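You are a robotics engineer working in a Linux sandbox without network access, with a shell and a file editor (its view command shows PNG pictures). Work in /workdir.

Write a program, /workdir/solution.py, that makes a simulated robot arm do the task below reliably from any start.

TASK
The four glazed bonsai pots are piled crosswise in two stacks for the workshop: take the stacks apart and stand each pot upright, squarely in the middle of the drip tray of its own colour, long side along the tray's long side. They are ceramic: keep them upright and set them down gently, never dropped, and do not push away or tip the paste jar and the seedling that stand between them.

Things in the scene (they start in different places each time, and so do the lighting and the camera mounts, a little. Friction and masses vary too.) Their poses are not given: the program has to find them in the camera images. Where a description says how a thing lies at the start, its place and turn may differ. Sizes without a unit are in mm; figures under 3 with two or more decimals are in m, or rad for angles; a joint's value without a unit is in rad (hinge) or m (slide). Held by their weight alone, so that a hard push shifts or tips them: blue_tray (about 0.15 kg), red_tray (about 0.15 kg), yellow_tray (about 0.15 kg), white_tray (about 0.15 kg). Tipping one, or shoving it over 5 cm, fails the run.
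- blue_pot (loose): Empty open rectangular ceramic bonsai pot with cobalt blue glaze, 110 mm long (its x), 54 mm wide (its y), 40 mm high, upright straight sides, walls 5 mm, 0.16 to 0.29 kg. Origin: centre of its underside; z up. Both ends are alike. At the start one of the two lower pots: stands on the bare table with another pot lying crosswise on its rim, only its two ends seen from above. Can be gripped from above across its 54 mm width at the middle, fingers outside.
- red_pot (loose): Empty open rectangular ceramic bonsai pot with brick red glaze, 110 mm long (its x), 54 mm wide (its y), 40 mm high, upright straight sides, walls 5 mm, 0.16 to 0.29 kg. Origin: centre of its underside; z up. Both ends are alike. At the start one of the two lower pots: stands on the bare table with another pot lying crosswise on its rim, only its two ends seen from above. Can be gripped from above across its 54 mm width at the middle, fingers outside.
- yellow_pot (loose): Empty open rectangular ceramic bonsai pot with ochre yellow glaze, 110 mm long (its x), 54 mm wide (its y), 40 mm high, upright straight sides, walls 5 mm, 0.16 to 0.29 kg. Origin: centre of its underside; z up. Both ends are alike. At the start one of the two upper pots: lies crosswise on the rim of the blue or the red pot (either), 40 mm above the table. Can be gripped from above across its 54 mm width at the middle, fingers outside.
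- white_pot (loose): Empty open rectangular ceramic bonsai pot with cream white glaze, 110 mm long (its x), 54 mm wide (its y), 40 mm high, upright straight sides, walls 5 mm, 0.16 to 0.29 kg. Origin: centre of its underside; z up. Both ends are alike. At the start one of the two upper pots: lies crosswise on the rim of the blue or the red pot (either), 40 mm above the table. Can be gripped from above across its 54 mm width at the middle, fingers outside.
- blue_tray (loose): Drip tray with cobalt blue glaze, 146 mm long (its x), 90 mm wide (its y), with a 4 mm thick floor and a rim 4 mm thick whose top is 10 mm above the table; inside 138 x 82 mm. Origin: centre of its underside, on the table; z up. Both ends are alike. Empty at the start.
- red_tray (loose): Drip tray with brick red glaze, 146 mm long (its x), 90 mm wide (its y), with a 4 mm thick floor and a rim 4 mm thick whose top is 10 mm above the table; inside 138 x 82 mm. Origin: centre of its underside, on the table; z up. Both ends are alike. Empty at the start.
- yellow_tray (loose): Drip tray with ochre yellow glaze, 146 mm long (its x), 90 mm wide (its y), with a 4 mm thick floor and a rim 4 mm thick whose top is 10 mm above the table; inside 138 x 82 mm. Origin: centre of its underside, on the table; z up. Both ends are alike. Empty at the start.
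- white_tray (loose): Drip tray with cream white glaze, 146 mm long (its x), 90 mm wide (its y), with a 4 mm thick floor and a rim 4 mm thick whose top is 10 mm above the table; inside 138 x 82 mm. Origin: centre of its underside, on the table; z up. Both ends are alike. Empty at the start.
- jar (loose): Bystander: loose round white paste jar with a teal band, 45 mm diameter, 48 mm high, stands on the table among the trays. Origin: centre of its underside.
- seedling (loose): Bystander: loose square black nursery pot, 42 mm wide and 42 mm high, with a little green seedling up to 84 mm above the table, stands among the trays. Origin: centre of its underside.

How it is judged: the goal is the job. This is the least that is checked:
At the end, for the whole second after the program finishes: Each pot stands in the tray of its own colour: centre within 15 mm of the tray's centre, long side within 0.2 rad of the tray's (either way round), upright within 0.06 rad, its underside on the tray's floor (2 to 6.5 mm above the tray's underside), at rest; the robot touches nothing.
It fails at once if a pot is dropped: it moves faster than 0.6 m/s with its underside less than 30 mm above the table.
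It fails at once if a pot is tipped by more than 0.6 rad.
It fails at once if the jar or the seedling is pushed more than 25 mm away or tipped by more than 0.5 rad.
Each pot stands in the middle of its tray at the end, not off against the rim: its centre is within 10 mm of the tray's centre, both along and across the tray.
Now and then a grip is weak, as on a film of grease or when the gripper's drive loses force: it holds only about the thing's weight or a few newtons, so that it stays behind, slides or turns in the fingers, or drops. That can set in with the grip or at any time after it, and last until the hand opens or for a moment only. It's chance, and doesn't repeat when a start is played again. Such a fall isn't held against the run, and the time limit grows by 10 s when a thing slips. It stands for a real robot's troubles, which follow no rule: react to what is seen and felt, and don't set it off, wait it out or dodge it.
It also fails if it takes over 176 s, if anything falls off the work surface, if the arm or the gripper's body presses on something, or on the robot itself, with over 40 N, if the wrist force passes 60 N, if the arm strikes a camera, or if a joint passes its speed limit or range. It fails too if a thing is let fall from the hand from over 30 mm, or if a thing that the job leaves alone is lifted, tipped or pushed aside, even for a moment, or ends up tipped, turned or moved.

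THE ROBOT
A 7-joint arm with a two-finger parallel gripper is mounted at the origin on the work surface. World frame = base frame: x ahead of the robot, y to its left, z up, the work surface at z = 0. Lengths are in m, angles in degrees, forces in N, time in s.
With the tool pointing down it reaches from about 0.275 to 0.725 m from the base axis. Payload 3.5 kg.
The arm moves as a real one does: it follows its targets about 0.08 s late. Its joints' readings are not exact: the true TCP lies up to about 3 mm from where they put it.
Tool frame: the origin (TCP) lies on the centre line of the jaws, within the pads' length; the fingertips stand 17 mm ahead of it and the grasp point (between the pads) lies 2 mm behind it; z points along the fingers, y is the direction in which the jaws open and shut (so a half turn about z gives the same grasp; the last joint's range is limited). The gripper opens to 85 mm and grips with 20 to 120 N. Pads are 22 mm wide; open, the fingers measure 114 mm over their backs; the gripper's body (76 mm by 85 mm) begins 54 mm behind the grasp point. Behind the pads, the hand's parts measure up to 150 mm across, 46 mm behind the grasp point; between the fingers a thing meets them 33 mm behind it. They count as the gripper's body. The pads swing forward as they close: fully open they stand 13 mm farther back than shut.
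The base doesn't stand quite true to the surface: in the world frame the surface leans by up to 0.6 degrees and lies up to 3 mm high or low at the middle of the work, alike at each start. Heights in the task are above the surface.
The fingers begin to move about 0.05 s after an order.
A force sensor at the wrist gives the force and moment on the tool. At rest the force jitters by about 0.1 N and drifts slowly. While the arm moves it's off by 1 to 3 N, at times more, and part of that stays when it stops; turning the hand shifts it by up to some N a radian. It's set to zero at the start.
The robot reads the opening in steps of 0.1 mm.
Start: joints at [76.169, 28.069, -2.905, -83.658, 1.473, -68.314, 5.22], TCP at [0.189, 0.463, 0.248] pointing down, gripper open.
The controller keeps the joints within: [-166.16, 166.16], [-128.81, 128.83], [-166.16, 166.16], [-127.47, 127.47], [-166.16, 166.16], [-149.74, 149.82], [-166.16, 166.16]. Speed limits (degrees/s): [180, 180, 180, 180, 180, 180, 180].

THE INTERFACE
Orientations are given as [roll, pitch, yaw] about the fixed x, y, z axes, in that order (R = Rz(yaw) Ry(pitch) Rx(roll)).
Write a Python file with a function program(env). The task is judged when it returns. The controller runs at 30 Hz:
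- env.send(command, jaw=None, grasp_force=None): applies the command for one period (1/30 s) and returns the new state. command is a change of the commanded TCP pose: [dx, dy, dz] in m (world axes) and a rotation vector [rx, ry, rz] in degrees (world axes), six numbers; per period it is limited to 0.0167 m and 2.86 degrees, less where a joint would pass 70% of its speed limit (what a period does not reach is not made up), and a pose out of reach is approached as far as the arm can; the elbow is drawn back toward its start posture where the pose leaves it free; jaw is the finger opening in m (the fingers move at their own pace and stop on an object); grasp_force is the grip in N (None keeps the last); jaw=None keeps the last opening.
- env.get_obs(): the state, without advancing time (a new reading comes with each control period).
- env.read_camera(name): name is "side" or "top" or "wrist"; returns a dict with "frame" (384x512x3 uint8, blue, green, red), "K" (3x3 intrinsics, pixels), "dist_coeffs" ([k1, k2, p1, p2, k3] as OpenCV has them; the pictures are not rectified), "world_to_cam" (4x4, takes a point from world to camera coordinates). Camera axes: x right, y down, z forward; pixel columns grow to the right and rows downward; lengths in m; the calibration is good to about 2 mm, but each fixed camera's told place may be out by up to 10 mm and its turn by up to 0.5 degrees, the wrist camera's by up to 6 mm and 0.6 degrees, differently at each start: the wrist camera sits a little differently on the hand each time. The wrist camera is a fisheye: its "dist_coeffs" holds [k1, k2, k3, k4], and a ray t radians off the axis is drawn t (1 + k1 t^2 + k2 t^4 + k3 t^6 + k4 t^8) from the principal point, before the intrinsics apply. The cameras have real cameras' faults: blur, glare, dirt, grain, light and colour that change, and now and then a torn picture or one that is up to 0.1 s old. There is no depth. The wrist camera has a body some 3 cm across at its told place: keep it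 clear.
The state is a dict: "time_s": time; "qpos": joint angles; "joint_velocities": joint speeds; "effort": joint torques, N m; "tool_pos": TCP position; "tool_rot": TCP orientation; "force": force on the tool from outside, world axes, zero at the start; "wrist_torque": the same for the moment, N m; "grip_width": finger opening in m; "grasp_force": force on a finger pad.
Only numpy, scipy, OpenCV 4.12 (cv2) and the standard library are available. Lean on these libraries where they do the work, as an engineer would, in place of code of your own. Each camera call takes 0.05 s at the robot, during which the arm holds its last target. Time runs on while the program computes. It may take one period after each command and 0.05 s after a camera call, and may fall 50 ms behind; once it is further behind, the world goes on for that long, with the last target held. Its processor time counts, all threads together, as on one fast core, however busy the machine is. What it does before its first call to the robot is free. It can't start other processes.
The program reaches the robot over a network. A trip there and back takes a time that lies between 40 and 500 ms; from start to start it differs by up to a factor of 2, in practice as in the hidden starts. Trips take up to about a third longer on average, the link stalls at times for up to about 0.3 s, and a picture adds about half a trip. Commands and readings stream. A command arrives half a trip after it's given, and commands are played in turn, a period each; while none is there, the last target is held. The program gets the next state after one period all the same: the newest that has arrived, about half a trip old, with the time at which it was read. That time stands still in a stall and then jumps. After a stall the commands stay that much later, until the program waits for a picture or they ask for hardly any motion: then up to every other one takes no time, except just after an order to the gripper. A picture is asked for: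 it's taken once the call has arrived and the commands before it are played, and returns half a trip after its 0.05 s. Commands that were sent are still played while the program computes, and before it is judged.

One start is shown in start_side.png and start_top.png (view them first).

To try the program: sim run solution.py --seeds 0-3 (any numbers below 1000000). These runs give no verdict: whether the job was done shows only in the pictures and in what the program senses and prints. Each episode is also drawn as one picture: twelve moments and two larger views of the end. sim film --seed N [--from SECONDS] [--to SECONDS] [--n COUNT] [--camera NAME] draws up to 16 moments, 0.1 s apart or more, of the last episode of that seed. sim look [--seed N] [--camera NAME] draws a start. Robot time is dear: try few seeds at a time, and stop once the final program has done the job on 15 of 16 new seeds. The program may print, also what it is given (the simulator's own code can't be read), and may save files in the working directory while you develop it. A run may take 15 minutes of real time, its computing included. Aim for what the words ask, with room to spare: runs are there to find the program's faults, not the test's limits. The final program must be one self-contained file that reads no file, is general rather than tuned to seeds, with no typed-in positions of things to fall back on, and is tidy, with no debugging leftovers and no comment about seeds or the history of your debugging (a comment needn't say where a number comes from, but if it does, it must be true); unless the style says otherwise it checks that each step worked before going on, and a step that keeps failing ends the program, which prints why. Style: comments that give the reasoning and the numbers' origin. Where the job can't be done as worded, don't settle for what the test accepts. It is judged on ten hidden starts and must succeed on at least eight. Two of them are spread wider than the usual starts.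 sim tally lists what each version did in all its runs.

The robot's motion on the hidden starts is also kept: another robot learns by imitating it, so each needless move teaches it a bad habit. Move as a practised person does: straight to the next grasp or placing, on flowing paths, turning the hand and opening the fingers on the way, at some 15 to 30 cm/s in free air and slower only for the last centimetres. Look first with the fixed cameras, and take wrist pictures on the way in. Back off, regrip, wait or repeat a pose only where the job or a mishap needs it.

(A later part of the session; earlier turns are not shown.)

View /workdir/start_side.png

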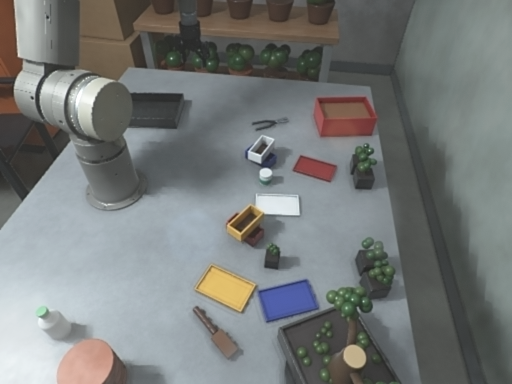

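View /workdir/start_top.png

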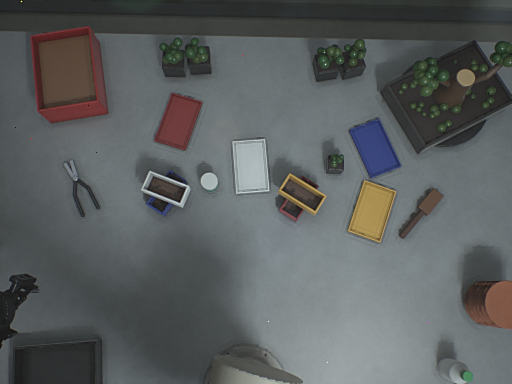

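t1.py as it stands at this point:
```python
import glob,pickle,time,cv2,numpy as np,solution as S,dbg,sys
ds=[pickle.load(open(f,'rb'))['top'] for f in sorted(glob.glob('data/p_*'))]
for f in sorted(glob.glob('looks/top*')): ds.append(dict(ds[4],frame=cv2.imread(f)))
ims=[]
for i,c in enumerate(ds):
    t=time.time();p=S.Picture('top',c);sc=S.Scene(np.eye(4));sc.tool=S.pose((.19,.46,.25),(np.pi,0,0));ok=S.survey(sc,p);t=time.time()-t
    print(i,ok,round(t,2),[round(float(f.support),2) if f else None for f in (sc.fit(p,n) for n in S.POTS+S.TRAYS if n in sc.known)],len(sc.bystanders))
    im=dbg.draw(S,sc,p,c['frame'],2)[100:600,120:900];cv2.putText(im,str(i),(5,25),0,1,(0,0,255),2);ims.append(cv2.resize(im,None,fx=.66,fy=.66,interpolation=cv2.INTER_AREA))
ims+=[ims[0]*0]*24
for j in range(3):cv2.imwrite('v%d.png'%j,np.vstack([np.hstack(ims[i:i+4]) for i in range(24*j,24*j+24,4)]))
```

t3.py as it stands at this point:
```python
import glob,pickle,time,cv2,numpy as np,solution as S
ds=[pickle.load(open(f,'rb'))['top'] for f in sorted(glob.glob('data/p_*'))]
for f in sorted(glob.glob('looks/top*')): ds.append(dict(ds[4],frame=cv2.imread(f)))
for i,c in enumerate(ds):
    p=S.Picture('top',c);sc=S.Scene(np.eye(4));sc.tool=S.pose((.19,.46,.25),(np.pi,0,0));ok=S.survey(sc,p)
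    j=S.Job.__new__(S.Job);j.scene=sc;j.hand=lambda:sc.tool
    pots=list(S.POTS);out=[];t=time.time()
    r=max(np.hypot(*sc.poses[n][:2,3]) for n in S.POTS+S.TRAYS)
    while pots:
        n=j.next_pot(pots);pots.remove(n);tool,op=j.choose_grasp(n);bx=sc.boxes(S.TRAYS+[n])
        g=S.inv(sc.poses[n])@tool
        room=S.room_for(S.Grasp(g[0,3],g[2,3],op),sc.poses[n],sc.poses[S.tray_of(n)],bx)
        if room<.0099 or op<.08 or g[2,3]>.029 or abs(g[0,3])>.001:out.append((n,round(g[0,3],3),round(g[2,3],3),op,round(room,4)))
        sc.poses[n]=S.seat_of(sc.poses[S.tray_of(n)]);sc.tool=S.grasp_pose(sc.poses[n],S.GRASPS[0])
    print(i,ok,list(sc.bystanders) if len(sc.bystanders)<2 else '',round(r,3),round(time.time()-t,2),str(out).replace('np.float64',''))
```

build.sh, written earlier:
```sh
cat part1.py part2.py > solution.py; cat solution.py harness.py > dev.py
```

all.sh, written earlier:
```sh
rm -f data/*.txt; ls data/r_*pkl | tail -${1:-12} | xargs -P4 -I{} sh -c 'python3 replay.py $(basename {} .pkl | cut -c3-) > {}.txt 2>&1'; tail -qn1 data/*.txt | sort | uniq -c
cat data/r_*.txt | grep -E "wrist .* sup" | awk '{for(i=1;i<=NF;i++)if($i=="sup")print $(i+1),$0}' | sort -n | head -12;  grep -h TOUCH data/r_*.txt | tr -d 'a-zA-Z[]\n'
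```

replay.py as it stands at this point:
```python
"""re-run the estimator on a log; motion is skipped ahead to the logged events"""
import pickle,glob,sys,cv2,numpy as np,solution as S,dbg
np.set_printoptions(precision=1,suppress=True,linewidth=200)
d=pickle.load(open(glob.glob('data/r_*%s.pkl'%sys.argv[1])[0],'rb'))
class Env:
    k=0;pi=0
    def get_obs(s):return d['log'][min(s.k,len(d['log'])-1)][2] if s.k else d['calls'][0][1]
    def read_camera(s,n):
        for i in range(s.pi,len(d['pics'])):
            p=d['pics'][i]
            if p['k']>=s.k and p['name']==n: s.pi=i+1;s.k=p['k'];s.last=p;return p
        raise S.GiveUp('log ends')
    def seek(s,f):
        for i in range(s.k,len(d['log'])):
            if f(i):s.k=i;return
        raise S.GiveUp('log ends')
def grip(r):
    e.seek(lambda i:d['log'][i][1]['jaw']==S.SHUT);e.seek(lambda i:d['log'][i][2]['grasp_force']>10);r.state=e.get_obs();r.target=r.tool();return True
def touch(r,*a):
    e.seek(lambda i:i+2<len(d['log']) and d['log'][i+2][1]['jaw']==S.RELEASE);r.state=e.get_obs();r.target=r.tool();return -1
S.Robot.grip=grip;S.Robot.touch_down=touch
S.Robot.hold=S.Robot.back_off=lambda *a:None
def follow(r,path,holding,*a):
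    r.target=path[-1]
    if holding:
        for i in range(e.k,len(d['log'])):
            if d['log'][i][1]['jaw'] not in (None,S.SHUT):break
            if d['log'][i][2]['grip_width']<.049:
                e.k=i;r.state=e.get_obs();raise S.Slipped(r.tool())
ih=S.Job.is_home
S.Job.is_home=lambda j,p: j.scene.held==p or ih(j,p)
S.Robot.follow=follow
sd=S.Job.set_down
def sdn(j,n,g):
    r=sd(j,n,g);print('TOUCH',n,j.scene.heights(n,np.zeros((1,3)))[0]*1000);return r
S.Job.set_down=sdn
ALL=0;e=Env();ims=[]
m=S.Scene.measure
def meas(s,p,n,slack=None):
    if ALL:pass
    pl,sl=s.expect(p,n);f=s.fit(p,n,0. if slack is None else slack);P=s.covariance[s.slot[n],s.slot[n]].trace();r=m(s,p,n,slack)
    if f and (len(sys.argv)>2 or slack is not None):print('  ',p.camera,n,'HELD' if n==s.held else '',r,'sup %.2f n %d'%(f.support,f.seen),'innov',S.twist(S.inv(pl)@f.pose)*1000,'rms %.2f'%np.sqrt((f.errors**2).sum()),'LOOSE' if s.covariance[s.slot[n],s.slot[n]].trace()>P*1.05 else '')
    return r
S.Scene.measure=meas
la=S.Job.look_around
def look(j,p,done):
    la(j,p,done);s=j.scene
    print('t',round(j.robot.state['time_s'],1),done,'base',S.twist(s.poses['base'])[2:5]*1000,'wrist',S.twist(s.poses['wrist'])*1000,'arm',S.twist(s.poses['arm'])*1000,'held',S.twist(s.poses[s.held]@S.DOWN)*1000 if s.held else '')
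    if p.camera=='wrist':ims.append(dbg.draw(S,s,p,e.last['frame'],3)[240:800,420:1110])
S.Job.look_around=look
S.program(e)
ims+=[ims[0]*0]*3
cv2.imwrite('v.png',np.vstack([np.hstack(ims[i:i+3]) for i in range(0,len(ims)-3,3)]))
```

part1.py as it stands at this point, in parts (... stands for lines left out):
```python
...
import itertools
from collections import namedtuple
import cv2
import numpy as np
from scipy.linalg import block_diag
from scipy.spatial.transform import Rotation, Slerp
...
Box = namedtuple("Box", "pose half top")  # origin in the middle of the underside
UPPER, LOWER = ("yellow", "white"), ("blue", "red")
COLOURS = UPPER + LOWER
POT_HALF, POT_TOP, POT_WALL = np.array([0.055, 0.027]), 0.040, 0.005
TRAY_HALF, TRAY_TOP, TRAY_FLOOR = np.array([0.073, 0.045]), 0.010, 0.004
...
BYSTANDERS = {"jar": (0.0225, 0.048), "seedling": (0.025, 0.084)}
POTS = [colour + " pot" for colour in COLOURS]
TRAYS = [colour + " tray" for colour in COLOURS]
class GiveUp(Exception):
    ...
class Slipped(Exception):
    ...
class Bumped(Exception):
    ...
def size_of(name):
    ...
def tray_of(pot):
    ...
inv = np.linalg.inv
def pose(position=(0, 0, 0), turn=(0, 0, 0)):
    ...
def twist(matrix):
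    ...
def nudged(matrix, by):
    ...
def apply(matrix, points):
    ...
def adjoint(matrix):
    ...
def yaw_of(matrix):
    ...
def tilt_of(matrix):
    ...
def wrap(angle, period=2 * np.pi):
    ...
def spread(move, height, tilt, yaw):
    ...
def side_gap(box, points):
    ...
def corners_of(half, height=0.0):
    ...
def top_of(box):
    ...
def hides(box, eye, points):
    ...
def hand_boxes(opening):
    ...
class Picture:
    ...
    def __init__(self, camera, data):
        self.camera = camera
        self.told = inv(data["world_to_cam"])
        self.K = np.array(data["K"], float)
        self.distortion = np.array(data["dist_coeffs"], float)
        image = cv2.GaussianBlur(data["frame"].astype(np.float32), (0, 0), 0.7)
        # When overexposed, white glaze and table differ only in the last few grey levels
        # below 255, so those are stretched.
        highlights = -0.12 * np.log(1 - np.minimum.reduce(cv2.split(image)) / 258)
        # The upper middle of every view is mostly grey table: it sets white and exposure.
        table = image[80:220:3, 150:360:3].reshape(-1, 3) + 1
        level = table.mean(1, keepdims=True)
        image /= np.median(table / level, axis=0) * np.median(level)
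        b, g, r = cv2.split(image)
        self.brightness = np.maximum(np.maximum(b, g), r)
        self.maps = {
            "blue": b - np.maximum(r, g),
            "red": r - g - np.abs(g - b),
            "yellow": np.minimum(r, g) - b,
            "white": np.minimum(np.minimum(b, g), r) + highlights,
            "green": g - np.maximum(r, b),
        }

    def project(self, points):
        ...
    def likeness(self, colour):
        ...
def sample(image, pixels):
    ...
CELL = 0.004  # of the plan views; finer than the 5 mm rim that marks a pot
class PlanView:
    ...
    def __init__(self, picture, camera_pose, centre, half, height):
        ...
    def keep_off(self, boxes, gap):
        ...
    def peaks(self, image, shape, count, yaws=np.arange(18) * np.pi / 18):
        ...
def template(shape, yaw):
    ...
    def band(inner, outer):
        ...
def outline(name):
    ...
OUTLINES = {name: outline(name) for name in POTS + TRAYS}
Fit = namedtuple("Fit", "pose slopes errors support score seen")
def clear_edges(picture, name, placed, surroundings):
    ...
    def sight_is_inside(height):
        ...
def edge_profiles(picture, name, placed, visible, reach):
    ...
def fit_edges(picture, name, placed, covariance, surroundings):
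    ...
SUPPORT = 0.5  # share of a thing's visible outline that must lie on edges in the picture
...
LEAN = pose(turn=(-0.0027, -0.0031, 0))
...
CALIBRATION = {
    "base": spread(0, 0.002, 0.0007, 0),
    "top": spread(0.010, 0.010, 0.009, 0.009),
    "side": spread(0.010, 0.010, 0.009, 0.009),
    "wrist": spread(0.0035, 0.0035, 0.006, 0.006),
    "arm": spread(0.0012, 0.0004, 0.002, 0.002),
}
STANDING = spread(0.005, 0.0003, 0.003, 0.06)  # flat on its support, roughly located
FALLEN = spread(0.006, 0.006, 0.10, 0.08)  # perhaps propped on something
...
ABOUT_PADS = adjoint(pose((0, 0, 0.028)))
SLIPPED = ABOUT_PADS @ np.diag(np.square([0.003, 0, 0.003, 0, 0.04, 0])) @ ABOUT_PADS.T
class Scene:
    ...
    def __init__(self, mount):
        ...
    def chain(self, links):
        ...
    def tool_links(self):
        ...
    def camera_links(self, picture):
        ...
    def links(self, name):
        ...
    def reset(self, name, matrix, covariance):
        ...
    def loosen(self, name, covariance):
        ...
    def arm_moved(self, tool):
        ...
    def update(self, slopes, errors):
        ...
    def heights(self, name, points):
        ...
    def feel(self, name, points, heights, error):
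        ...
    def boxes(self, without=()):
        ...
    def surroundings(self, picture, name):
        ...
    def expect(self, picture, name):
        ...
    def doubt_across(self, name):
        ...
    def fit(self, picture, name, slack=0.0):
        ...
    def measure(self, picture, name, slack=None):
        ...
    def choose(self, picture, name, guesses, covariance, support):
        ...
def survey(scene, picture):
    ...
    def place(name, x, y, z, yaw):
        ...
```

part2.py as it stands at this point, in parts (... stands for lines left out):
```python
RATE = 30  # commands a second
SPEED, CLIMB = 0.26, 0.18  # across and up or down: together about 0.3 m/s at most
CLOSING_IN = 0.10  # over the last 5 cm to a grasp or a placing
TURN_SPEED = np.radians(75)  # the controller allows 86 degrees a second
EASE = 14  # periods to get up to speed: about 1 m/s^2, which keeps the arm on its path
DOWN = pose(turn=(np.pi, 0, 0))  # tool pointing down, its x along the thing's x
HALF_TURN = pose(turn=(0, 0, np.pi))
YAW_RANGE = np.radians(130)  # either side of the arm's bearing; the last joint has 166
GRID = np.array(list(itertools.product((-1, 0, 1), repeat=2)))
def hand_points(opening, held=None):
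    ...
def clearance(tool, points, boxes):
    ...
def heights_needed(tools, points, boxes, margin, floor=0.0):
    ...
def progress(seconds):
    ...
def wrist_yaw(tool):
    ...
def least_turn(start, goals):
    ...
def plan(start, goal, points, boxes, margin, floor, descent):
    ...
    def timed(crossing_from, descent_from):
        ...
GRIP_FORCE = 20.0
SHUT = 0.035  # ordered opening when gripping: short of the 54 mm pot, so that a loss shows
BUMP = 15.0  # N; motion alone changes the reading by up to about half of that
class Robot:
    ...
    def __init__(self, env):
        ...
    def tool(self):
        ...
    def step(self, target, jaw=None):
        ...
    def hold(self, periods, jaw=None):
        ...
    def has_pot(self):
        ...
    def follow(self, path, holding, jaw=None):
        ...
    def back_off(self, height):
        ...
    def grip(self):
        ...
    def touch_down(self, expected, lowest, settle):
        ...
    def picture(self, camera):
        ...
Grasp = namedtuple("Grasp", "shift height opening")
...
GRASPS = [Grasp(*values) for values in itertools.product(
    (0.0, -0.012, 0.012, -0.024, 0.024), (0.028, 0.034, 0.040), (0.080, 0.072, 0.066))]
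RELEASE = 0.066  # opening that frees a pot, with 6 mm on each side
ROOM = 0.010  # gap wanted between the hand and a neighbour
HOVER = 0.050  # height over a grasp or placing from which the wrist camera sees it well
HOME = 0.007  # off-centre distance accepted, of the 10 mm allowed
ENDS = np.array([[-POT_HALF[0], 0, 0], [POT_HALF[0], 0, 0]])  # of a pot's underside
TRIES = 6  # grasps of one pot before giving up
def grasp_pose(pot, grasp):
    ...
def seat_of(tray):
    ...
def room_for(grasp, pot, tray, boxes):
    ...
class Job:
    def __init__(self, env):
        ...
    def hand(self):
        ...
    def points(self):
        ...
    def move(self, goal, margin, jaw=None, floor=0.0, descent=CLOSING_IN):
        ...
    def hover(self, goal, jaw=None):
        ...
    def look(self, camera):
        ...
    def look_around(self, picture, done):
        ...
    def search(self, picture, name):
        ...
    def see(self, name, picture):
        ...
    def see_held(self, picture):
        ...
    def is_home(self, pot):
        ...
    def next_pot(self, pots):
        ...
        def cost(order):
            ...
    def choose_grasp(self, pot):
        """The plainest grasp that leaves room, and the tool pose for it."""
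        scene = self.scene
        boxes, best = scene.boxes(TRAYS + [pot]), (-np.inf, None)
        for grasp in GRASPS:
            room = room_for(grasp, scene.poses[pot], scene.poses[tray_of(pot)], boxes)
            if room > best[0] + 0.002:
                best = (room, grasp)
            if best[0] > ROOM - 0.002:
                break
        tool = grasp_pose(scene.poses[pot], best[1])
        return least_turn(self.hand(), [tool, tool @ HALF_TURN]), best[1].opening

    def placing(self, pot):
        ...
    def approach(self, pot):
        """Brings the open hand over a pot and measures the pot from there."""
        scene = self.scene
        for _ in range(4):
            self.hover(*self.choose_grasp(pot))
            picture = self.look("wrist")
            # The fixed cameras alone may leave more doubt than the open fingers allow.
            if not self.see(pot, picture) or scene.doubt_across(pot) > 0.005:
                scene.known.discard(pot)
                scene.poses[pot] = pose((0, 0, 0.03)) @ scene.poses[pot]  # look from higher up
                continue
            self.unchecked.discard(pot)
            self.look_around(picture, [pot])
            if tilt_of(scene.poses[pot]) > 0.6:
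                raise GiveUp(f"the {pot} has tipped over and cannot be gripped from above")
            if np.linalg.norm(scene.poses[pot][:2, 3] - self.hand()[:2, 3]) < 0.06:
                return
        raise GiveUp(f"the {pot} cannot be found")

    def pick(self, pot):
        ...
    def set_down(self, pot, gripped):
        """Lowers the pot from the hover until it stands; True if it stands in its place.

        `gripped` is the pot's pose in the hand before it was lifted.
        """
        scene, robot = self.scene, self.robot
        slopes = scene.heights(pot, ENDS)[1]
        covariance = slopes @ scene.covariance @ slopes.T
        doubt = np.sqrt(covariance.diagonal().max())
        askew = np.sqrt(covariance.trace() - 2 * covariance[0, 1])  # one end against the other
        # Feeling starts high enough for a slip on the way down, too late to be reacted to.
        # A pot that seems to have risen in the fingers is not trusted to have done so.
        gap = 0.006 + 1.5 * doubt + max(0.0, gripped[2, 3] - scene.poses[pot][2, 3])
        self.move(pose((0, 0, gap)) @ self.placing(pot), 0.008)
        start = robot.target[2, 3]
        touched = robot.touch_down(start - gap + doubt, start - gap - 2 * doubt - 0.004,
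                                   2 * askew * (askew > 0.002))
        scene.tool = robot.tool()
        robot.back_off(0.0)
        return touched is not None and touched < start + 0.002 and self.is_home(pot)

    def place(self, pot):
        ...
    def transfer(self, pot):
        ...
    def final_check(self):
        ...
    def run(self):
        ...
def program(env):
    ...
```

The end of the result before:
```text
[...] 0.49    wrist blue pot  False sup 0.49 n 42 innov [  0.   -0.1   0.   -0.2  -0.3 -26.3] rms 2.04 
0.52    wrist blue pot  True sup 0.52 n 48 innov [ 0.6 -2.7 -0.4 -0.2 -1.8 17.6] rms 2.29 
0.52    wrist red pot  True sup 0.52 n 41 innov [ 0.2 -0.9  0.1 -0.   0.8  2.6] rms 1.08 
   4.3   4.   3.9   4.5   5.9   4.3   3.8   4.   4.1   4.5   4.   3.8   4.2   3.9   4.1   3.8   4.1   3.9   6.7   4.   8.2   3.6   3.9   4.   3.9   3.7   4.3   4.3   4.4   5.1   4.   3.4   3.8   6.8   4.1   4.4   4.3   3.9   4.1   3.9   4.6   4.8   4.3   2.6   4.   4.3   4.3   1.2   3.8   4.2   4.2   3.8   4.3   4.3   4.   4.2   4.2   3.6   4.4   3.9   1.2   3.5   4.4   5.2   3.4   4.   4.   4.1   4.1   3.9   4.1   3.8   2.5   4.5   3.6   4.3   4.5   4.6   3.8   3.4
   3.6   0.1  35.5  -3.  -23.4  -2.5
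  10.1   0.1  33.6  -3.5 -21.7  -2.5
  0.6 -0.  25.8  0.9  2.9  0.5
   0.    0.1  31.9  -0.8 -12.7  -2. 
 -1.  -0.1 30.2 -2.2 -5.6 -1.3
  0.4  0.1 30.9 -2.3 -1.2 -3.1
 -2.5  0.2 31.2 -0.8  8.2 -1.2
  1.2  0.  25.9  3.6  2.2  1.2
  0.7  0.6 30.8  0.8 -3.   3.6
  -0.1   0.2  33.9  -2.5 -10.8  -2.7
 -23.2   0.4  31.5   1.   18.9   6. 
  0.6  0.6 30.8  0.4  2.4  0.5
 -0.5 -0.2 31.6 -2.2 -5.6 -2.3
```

```bash
cd /workdir; grep -B4 -A4 "yellow pot  False" data/*.txt | cut -c20-150; cat > patch.txt <<'E'
_sh=S.Job.see_held
def sh(j,p):
    s=j.scene;n=s.held;b=s.poses[n];f=s.fit(p,n,S.SLIPPED);par=s.expect(p,n)[0]@S.inv(b);ar=s.surroundings(p,n)
    F=[S.fit_edges(p,n,par@S.pose((0,0,sl))@S.pose(turn=(0,sw,0))@b,2*S.SLIPPED+np.diag([0,1e-5,0,0,0,0]),ar) for sl in(.003,.012) for sw in np.linspace(-.5,.5,9)]
    g=max([x for x in F if x and x.seen>20],key=lambda x:x.score)
    print('CMP %.2f'%(g.score-f.score),n,'%.2f %.2f'%(f.score,f.support),S.twist(S.inv(par)@g.pose@S.DOWN)[[0,2,4]]*1000)
    return _sh(j,p)
S.Job.see_held=sh
E
python3 - <<'E'
p=open('/workdir/patch.txt').read()
open('/workdir/r2.py','w').write(open('/workdir/replay.py').read().replace("S.program(e)",p+"S.program(e)"))
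open('/workdir/h2.py','w').write(open('/workdir/held.py').read().replace("ims=[]\n","ims=[]\n"+p))
E
python3 h2.py | grep CMP; ls data/r_*pkl | tail -20 | OMP_NUM_THREADS=1 xargs -P4 -I{} sh -c 'python3 r2.py $(basename {} .pkl | cut -c3-)' | grep CMP | sort -k2 -n -r | head -14
```

```text
9362614.pkl.txt-   wrist white pot HELD True sup 0.81 n 38 innov [ -1.1  -2.8  -0.2  -0.3 -13.4   0.6] rms 1.04 
9362614.pkl.txt-   wrist white tray  True sup 0.86 n 28 innov [-0.2 -0.9  0.   0.  -0.1 -0.1] rms 0.88 
9362614.pkl.txt-t 8.0 ['white pot', 'white tray'] base [ 0.2 -2.8 -3.1] wrist [0.8 0.6 1.1 6.4 8.1 1.8] arm [-0.2 -0.5  0.1 -0.  -0
9362614.pkl.txt-TOUCH white pot [3.5]
9362614.pkl.txt:   wrist yellow pot  False sup 0.00 n 77 innov [-8.2  3.3  0.  -1.7  0.1 28.3] rms 2.62 
9362614.pkl.txt:   wrist yellow pot  False sup 0.37 n 78 innov [-3.5  3.7 -0.1 -1.   0.  28. ] rms 2.21 
9362614.pkl.txt-   top yellow pot  True sup 0.66 n 55 innov [-0.3 -0.7  0.1  0.7 -0.3 11.8] rms 1.39 
9362614.pkl.txt-t 12.4 ['yellow pot'] base [ 0.2 -2.8 -3.1] wrist [0.8 0.6 1.1 6.3 8.  2. ] arm [0. 0. 0. 0. 0. 0.] held 
9362614.pkl.txt-   wrist yellow pot HELD True sup 0.89 n 38 innov [-4.8  0.2 -2.1 -5.2 32.4  4.8] rms 2.26 
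9362614.pkl.txt-   wrist yellow tray  True sup 0.89 n 28 innov [-2.7  2.  -0.2  0.2  0.  23.1] rms 1.76 
CMP 0.04 white pot 0.81 0.84 [ 10.6  37.9 166.9]
CMP 0.04 blue pot 0.87 0.80 [  -7.1   39.5 -279. ]
CMP 0.12 yellow pot 0.79 0.60 [  -6.    35.7 -440.4]
CMP 0.03 white pot 0.56 0.64 [  6.4  31.9 236.7]
CMP 0.19 yellow pot 0.78 0.70 [ -1.8  30.7 -54.8]
CMP 0.19 yellow pot 0.65 0.62 [ -3.8  26.8 -98.3]
CMP 0.10 yellow pot 0.89 0.94 [ -2.5  26.1 -75.8]
CMP 0.08 white pot 0.82 0.92 [  -4.1   35.8 -135.6]
CMP 0.07 blue pot 0.89 0.89 [ -0.7  29.2 -71.7]
CMP 0.06 red pot 0.79 0.66 [  -4.9   30.4 -142.5]
CMP 0.05 yellow pot 0.73 0.71 [  -6.    20.6 -303. ]
CMP 0.05 yellow pot 0.66 0.69 [  -2.7   26.2 -279. ]
CMP 0.05 white pot 0.81 0.92 [-13.2  29.8 -26.6]
CMP 0.05 white pot 0.63 0.91 [ 5.1 27.  91.6]
CMP 0.05 red pot 0.88 0.89 [ 4.4 29.6 67. ]
CMP 0.05 red pot 0.81 0.88 [ 2.7 29.2 43. ]
CMP 0.05 red pot 0.61 0.69 [  -2.7   24.  -178.4]
CMP 0.05 blue pot 0.74 0.86 [  -6.1   21.4 -231.1]
```

```bash
cd /workdir; python3 replay.py 826709362614 >/dev/null; python3 - <<'E'
import pickle,glob,cv2,numpy as np,solution as S
d=pickle.load(open(glob.glob('/workdir/data/r_*826709362614.pkl')[0],'rb'))
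P=d['pics'];print([p['name'] for p in P]);o=[]
for i in(5,6):
    m=S.Picture('wrist',P[i]).maps['yellow'];print(m.max())
    o+=[P[i]['frame'][135:260,205:320],cv2.cvtColor(np.uint8(np.clip(m*600+60,0,255)),8)[135:260,205:320]]
cv2.imwrite('/workdir/v0.png',cv2.resize(cv2.hconcat(o),None,fx=4,fy=4,interpolation=cv2.INTER_CUBIC))
E
```

View /workdir/v0.png

```text
['wrist', 'top', 'side', 'wrist', 'wrist', 'wrist', 'wrist', 'top', 'wrist', 'wrist', 'wrist', 'wrist', 'wrist', 'wrist', 'top']
0.42394122
0.44433382
```

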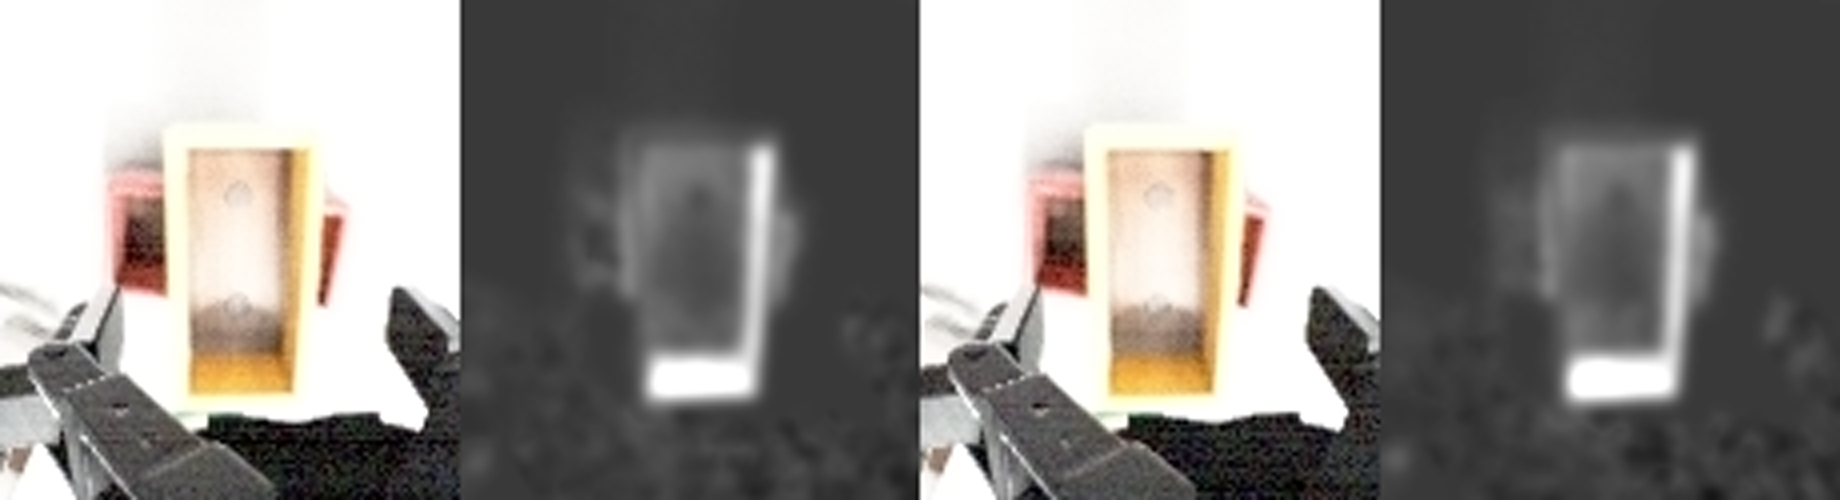

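```bash
cd /workdir; python3 - <<'E'
def rep(a,b):
    global s
    assert s.count(a)==1,a
    s=s.replace(a,b)
def cut(a,b,new):
    global s
    i=s.index(a);j=s.index(b,i);s=s[:i]+new+s[j:]
s=open('part1.py').read()
cut("        # When overexposed","        # The upper middle",'''        # When overexposed, a pale glaze and the table differ only in the last few levels
        # below 255, so those are stretched.
        image -= 25 * np.log(1 - image / 258)
''')
rep(" + highlights,",",")
open('part1.py','w').write(s)
s=open('part2.py').read()
cut("            # The fixed cameras alone","            if tilt_of(scene.poses[pot]) > 0.6",'''            seen = self.see(pot, picture)
            self.look_around(picture, [pot])
            # The fixed cameras alone may leave more doubt than the open fingers allow.
            if not seen or scene.doubt_across(pot) > 0.005:
                scene.known.discard(pot)
                scene.poses[pot] = pose((0, 0, 0.03)) @ scene.poses[pot]  # look from higher up
                continue
            self.unchecked.discard(pot)
''')
rep("gap = 0.006 + 1.5 * doubt","gap = 0.005 + 3 * doubt")
rep('''            room = room_for(grasp, scene.poses[pot], scene.poses[tray_of(pot)], boxes)
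''','''            # Gripped off its middle a pot swings if the grip weakens, so that is a last resort.
            if grasp.shift and best[0] > ROOM / 2:
                break
            room = room_for(grasp, scene.poses[pot], scene.poses[tray_of(pot)], boxes)
''')
open('part2.py','w').write(s)
E
sh build.sh; OMP_NUM_THREADS=1 sh all.sh 20 | sed -n '1,12p;$p'; echo;  python3 t1.py | awk '$2=="False" || /0\.[0-5]/' | cut -c1-90; sed -i 's/list(sc.bystanders) if len(sc.bystanders)<2 else ..,/sc.unlocated_top,/' t3.py; python3 t3.py | grep -v "True 0.0 .*\[\]"
```

```text
     15 All four pots stand in their trays.
      5 Stopped: log ends.
0.34    wrist white pot  False sup 0.34 n 51 innov [-2.5  3.4  0.4  1.   0.8 -1.3] rms 1.36 
0.45    wrist red pot  False sup 0.45 n 48 innov [  1.    1.5  -0.   -0.1   0.3 -42.2] rms 3.16 
0.49    wrist blue pot  False sup 0.49 n 44 innov [  0.1  -0.    0.1  -0.2   0.1 -20.3] rms 2.16 
0.52    wrist red pot  True sup 0.52 n 41 innov [ 0.3 -0.9  0.1 -0.   0.8  3.2] rms 1.01 
0.55    wrist yellow pot HELD True sup 0.55 n 45 innov [-0.1 -1.4  3.2 -2.1  1.7  2.1] rms 1.90 
0.56    wrist blue pot  True sup 0.56 n 48 innov [ -0.4  -0.2   0.3  -0.2   1.6 -18.4] rms 1.36 
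0.56    wrist blue pot  True sup 0.56 n 48 innov [ 0.1 -1.3 -0.3  0.1 -1.4  3.7] rms 1.09 
0.56    wrist blue pot  True sup 0.56 n 73 innov [-0.5 -0.1  0.1  0.9  0.3  2.3] rms 3.07 
0.58    wrist red pot  True sup 0.58 n 48 innov [ -0.6   1.6  -0.1  -0.2   0.  -15.9] rms 1.43 
0.64    wrist blue pot HELD True sup 0.64 n 41 innov [-1.5 -0.4 -0.4 -0.7 14.5  1.7] rms 1.59 
   4.2   4.1   3.8   4.5   5.9   4.   3.9   4.   4.1   3.3   3.7   4.2   4.2   3.8   3.9   4.6   4.   3.5   6.5   4.1   8.2   3.8   3.8   4.   3.7   4.6   4.1   4.4   5.   4.1   3.4   3.8   6.8   4.1   4.3   4.5   3.6   4.1   3.5   4.4   4.9   3.9   1.8   3.9   4.3   3.4   -0.3   3.9   4.2   4.2   3.8   4.4   0.4   3.5   3.8   5.9   3.8   4.5   3.9   1.9   4.1   4.   4.6   1.5   3.9   4.   4.   4.1   3.8   3.8   4.   1.5   4.6   4.   4.3   4.6   4.8   3.8   3.6
13 True 0.84 [0.76, 0.82, 0.56, 0.82, 1.0, 1.0, 1.0, 1.0] 2
2 True 0.0 0.722 0.07 [('white pot', (-0.0), (0.028), 0.08, -inf)]
3 True 0.0 0.728 0.09 [('blue pot', (0.0), (0.028), 0.066, (0.0045))]
4 True 0.0 0.657 0.09 [('blue pot', (0.0), (0.04), 0.08, (0.007))]
7 True 0.0 0.695 0.09 [('red pot', (0.024), (0.028), 0.072, (0.0087))]
9 True 0.0 0.735 0.05 [('white pot', (0.0), (0.028), 0.08, -inf), ('red pot', (0.0), (0.028), 0.08, -inf), ('blue pot', (-0.0), (0.04), 0.072, (0.0076))]
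11 True 0.0 0.74 0.06 [('yellow pot', (0.0), (0.028), 0.08, -inf)]
13 True 0.0 0.722 0.07 [('yellow pot', (-0.0), (0.028), 0.08, -inf), ('red pot', (0.0), (0.028), 0.08, (0.0086))]
14 True 0.0 0.633 0.07 [('blue pot', (-0.0), (0.028), 0.066, 0.01)]
15 True 0.0 0.731 0.1 [('blue pot', (-0.0), (0.028), 0.066, -inf)]
18 True 0.0 0.734 0.05 [('white pot', (0.0), (0.028), 0.08, -inf), ('blue pot', (0.0), (0.028), 0.08, -inf)]
22 True 0.048 0.703 0.05 []
23 True 0.0 0.723 0.09 [('yellow pot', (0.0), (0.028), 0.08, -inf)]
24 True 0.0 0.731 0.05 [('yellow pot', (0.0), (0.028), 0.08, -inf)]
26 True 0.0 0.728 0.06 [('white pot', (0.0), (0.028), 0.08, -inf), ('red pot', (0.0), (0.028), 0.08, -inf)]
30 True 0.0 0.739 0.05 [('yellow pot', (0.0), (0.028), 0.08, -inf), ('blue pot', (0.0), (0.028), 0.08, -inf)]
33 True 0.0 0.727 0.08 [('yellow pot', (0.0), (0.028), 0.08, -inf)]
34 True 0.0 0.674 0.08 [('red pot', (0.0), (0.028), 0.072, 0.01)]
38 True 0.0 0.708 0.13 [('red pot', (0.0), (0.028), 0.066, (0.0048))]
39 True 0.0 0.73 0.08 [('white pot', (0.0), (0.028), 0.08, -inf)]
40 True 0.0 0.669 0.08 [('blue pot', (0.0), (0.028), 0.072, 0.01)]
44 True 0.0 0.734 0.05 [('white pot', (-0.0), (0.028), 0.08, -inf), ('blue pot', (0.0), (0.028), 0.08, -inf)]
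46 True 0.048 0.711 0.05 []
47 True 0.0 0.725 0.1 [('yellow pot', (0.0), (0.034), 0.08, (0.0038)), ('white pot', (0.0), (0.028), 0.08, -inf)]
48 True 0.0 0.746 0.06 [('red pot', (-0.0), (0.028), 0.08, -inf)]
50 True 0.0 0.745 0.09 [('blue pot', (0.0), (0.028), 0.08, -inf)]
58 True 0.084 0.725 0.05 [('yellow pot', (0.0), (0.028), 0.08, -inf)]
63 True 0.0 0.61 0.11 [('blue pot', (-0.024), (0.034), 0.066, (-0.0022))]
```

```bash
cd /workdir && ls; ls -t data | head -50; tail -n3 data/*.txt | head -120; cat all.sh
```

```bash
cd /workdir && cat part1.py
```

```bash
cd /workdir && cat part2.py; cat harness.py
```

```text
all.sh
build.sh
coarse.py
data
dbg.py
dev.py
dev2.py
h2.py
harness.py
held.py
inj
inject.py
lean.py
looks
off.py
part1.py
part2.py
patch.txt
pics
probe.py
probe2.py
r2.py
replay.py
res.py
show.py
slips.py
solution.py
start_side.png
start_top.png
t1.py
t2.py
t3.py
v.png
v0.png
v1.png
v2.png
r_1799221869091392499.pkl.txt
r_1799221902175871199.pkl.txt
r_1799221868194089440.pkl.txt
r_1799221867862148147.pkl.txt
r_1799221826709362614.pkl.txt
r_1799221826678840881.pkl.txt
r_1799221826676880588.pkl.txt
r_1799221826623120132.pkl.txt
r_1799221037008587625.pkl.txt
r_1799221050145417460.pkl.txt
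r_1799221035654615677.pkl.txt
r_1799221035761902520.pkl.txt
r_1799220998154284619.pkl.txt
r_1799220998181101628.pkl.txt
r_1799220998132886317.pkl.txt
r_1799220998206528821.pkl.txt
r_1799220908914649820.pkl.txt
r_1799220898742456550.pkl.txt
r_1799220893456178232.pkl.txt
r_1799220898049723604.pkl.txt
r_1799221902175871199.pkl
r_1799221869091392499.pkl
r_1799221868194089440.pkl
r_1799221867862148147.pkl
r_1799221826676880588.pkl
r_1799221826678840881.pkl
r_1799221826623120132.pkl
r_1799221826709362614.pkl
r_1799221035761902520.pkl
r_1799221050145417460.pkl
r_1799221035654615677.pkl
r_1799221037008587625.pkl
r_1799220998154284619.pkl
r_1799220998206528821.pkl
r_1799220998132886317.pkl
r_1799220998181101628.pkl
r_1799220908914649820.pkl
r_1799220898742456550.pkl
r_1799220898049723604.pkl
r_1799220893456178232.pkl
r_1799220479977234759.pkl
r_1799219420453324734.pkl
p_1799219252389473519.pkl
p_1799219252012352528.pkl
p_1799219251757065597.pkl
p_1799219247733296344.pkl
p_1799219246878011468.pkl
p_1799219246776272862.pkl
p_1799219246683944697.pkl
p_1799219186187808712.pkl
==> data/r_1799220893456178232.pkl.txt <==
   wrist blue pot  True sup 1.00 n 48 innov [ 2.2 -0.9  0.2 -0.   0.1 10.8] rms 1.99 
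t 38.0 [] base [-0.8 -2.6 -3.3] wrist [ 4.1 -3.2  2.6  7.  -1.   4.2] arm [ 0.1  0.1  0.  -0.   0.1  0.1] held 
All four pots stand in their trays.

==> data/r_1799220898049723604.pkl.txt <==
   top blue pot  True sup 1.00 n 38 innov [ -1.1   0.   -0.   -0.3  -0.1 -12.8] rms 1.14 
t 39.5 [] base [-0.6 -2.7 -3.2] wrist [-0.5 -4.9  0.4  6.4 -2.9  2. ] arm [-0.8 -0.7  0.   0.2 -0.3  0.1] held 
All four pots stand in their trays.

==> data/r_1799220898742456550.pkl.txt <==
   wrist red pot  True sup 0.96 n 48 innov [  0.9   1.3   0.5  -0.5   2.2 -16.7] rms 2.72 
t 43.9 [] base [-1.1 -2.8 -3.2] wrist [-1.3 -4.3  3.5  7.1 -2.3  5.3] arm [-0.1  0.7  0.1  0.4  0.4 -0.8] held 
All four pots stand in their trays.

==> data/r_1799220908914649820.pkl.txt <==
   wrist blue pot  True sup 0.94 n 48 innov [-1.2 -1.8 -0.3  0.2 -1.1  0.9] rms 2.23 
t 43.6 [] base [-1.3 -2.8 -3.1] wrist [-0.3 -1.5  4.   0.4  1.5  6.1] arm [ 0.3 -0.2 -0.2 -0.1 -0.3 -0.9] held 
All four pots stand in their trays.

==> data/r_1799220998132886317.pkl.txt <==
   wrist blue pot  True sup 0.56 n 48 innov [ -0.4  -0.2   0.3  -0.2   1.6 -18.4] rms 1.36 
t 34.8 [] base [-0.8 -2.9 -3. ] wrist [ 0.4 -3.8  2.1  2.7 -0.8 -3.1] arm [ 0.4 -0.3  0.1 -0.7  0.3 -1.4] held 
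All four pots stand in their trays.

==> data/r_1799220998154284619.pkl.txt <==
   top red pot  True sup 0.91 n 40 innov [-1.1 -0.4  0.1  0.  -1.3 -4. ] rms 1.90 
t 55.2 [] base [-0.9 -2.8 -3. ] wrist [-3.1 -3.3  0.6  4.9 -1.3  2.1] arm [-0.6 -0.8  0.2  0.8 -0.1 -0.6] held 
Stopped: log ends.

==> data/r_1799220998181101628.pkl.txt <==
   wrist blue pot  True sup 0.69 n 48 innov [-0.4 -0.4 -0.4 -0.1 -2.6 -0.5] rms 2.07 
t 35.6 [] base [-1.  -2.9 -2.8] wrist [ 0.5 -3.   3.9  5.5 -5.3  7.8] arm [-1.   1.4 -0.1 -0.  -0.6  1.1] held 
All four pots stand in their trays.

==> data/r_1799220998206528821.pkl.txt <==
   top blue pot  True sup 0.71 n 40 innov [-0.1  0.8 -0.  -0.4  0.  -9.5] rms 0.71 
t 37.9 [] base [-0.1 -2.7 -3. ] wrist [  2.5   2.4  -0.3   5.3 -10.1   4.8] arm [ 0.2 -1.   0.1  0.2  0.1  0. ] held 
All four pots stand in their trays.

==> data/r_1799221035654615677.pkl.txt <==
   top blue pot  True sup 1.00 n 40 innov [ 2.2  0.2  0.1  0.1  0.1 -9.8] rms 0.85 
t 35.5 [] base [-1.3 -2.7 -3.3] wrist [ 2.3 -2.7  3.4 -0.6 -6.3  3.8] arm [ 0.  -0.4  0.  -0.1  0.  -0.4] held 
All four pots stand in their trays.

==> data/r_1799221035761902520.pkl.txt <==
   top white pot  False sup 0.47 n 38 innov [ 7.1  2.8  0.5  1.6  0.  18.6] rms 2.79 
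t 49.7 [] base [-1.4 -2.3 -3.2] wrist [-4.  -1.9  3.3  2.1 -7.   9.7] arm [ 0.5 -0.7  0.   0.6  0.5  1.2] held 
Stopped: log ends.

==> data/r_1799221037008587625.pkl.txt <==
   top white pot  True sup 0.82 n 41 innov [ 1.  -2.5  0.4 -1.4 -0.  -9.3] rms 1.59 
t 35.4 [] base [-1.4 -2.8 -3. ] wrist [-1.8 -1.6  3.9 -0.2  5.7  4. ] arm [-0.1 -0.5  0.2  0.4  0.2 -0.6] held 
All four pots stand in their trays.

==> data/r_1799221050145417460.pkl.txt <==
   top blue pot  True sup 1.00 n 38 innov [ -0.6  -0.1  -0.    0.2  -0.2 -24. ] rms 0.56 
t 41.1 [] base [-0.3 -2.4 -3.1] wrist [-1.8 -1.2  1.6 -0.9  1.   9.5] arm [-0.3 -0.8 -0.   0.2  0.  -0. ] held 
All four pots stand in their trays.

==> data/r_1799221826623120132.pkl.txt <==
   wrist blue pot  False sup 0.49 n 44 innov [  0.1  -0.    0.1  -0.2   0.1 -20.3] rms 2.16 
t 38.3 [] base [-0.  -2.5 -3.5] wrist [-1.3 -1.2 -0.6  2.1  1.3 -0.5] arm [-0.4  0.4 -0.2  0.6 -0.1 -1. ] held 
Stopped: log ends.

==> data/r_1799221826676880588.pkl.txt <==
   side blue pot  True sup 0.67 n 50 innov [ -2.7   2.8   0.2   0.2   0.4 -12.9] rms 1.42 
t 47.1 [] base [-1.5 -2.2 -3.2] wrist [ 1.5 -2.3  4.6 -0.1 -5.5  6.1] arm [-0.5 -0.2 -0.3 -0.8  0.1  0.6] held 
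All four pots stand in their trays.

==> data/r_1799221826678840881.pkl.txt <==
   top white pot  True sup 1.00 n 38 innov [ 1.4  2.3  0.3  1.4 -0.5  8.7] rms 1.91 
t 39.8 [] base [-1.  -2.4 -3. ] wrist [-3.5  1.5  4.6 -1.6 -2.9  6.6] arm [-0.1  0.  -0.1 -0.1  0.3 -0.2] held 
All four pots stand in their trays.

==> data/r_1799221826709362614.pkl.txt <==
   top red pot  False sup 0.28 n 25 innov [ -1.   18.7  -0.4  -0.5  -0.5 -65.1] rms 1.70 
t 38.0 [] base [-0.1 -2.7 -3.1] wrist [ 1.4 -0.6  0.9 -2.5  3.6  1.4] arm [-0.4 -0.8  0.   1.1 -0.4 -0.8] held 
Stopped: log ends.

==> data/r_1799221867862148147.pkl.txt <==
   top white pot  True sup 1.00 n 40 innov [  0.4   0.6   0.4   1.   -0.9 -12.8] rms 1.63 
t 38.1 [] base [-0.3 -2.8 -2.9] wrist [ 0.6 -4.5  0.5  0.8 -4.6 10.1] arm [-0.3 -0.7 -0.   0.1 -0.3  0. ] held 
All four pots stand in their trays.

==> data/r_1799221868194089440.pkl.txt <==
   top white pot  True sup 0.98 n 37 innov [ 0.7 -1.7  0.4 -1.2 -0.6 -9.2] rms 1.41 
t 39.4 [] base [-1.1 -2.6 -3.3] wrist [-3.3 -1.2  2.7  3.7  4.7  2.6] arm [-0.9 -2.1 -0.  -0.   0.8  0.2] held 
All four pots stand in their trays.

==> data/r_1799221869091392499.pkl.txt <==
   wrist red pot  True sup 0.71 n 48 innov [ 1.  -0.6 -0.  -0.1  1.   9.3] rms 2.15 
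t 43.8 [] base [-1.3 -2.1 -3. ] wrist [ 3.3 -3.3  2.3 -4.5 -5.7  6.1] arm [-0.1 -0.   0.2  0.8 -0.5 -0. ] held 
All four pots stand in their trays.

==> data/r_1799221902175871199.pkl.txt <==
   wrist red tray  True sup 1.00 n 28 innov [ 0.5 -0.1  0.  -0.  -0.1  1.8] rms 0.48 
t 33.7 ['red pot', 'red tray'] base [-0.5 -2.5 -3.1] wrist [ 1.2 -2.7 -0.4 -0.5  2.9  4.6] arm [-0.3  0.5  0.2 -0.8 -0.8  0.5] held [ 1.2 -0.  28.6  2.6 17.5  2. ]
Stopped: log ends.
rm -f data/*.txt; ls data/r_*pkl | tail -${1:-12} | xargs -P4 -I{} sh -c 'python3 replay.py $(basename {} .pkl | cut -c3-) > {}.txt 2>&1'; tail -qn1 data/*.txt | sort | uniq -c
cat data/r_*.txt | grep -E "wrist .* sup" | awk '{for(i=1;i<=NF;i++)if($i=="sup")print $(i+1),$0}' | sort -n | head -12;  grep -h TOUCH data/r_*.txt | tr -d 'a-zA-Z[]\n'
```

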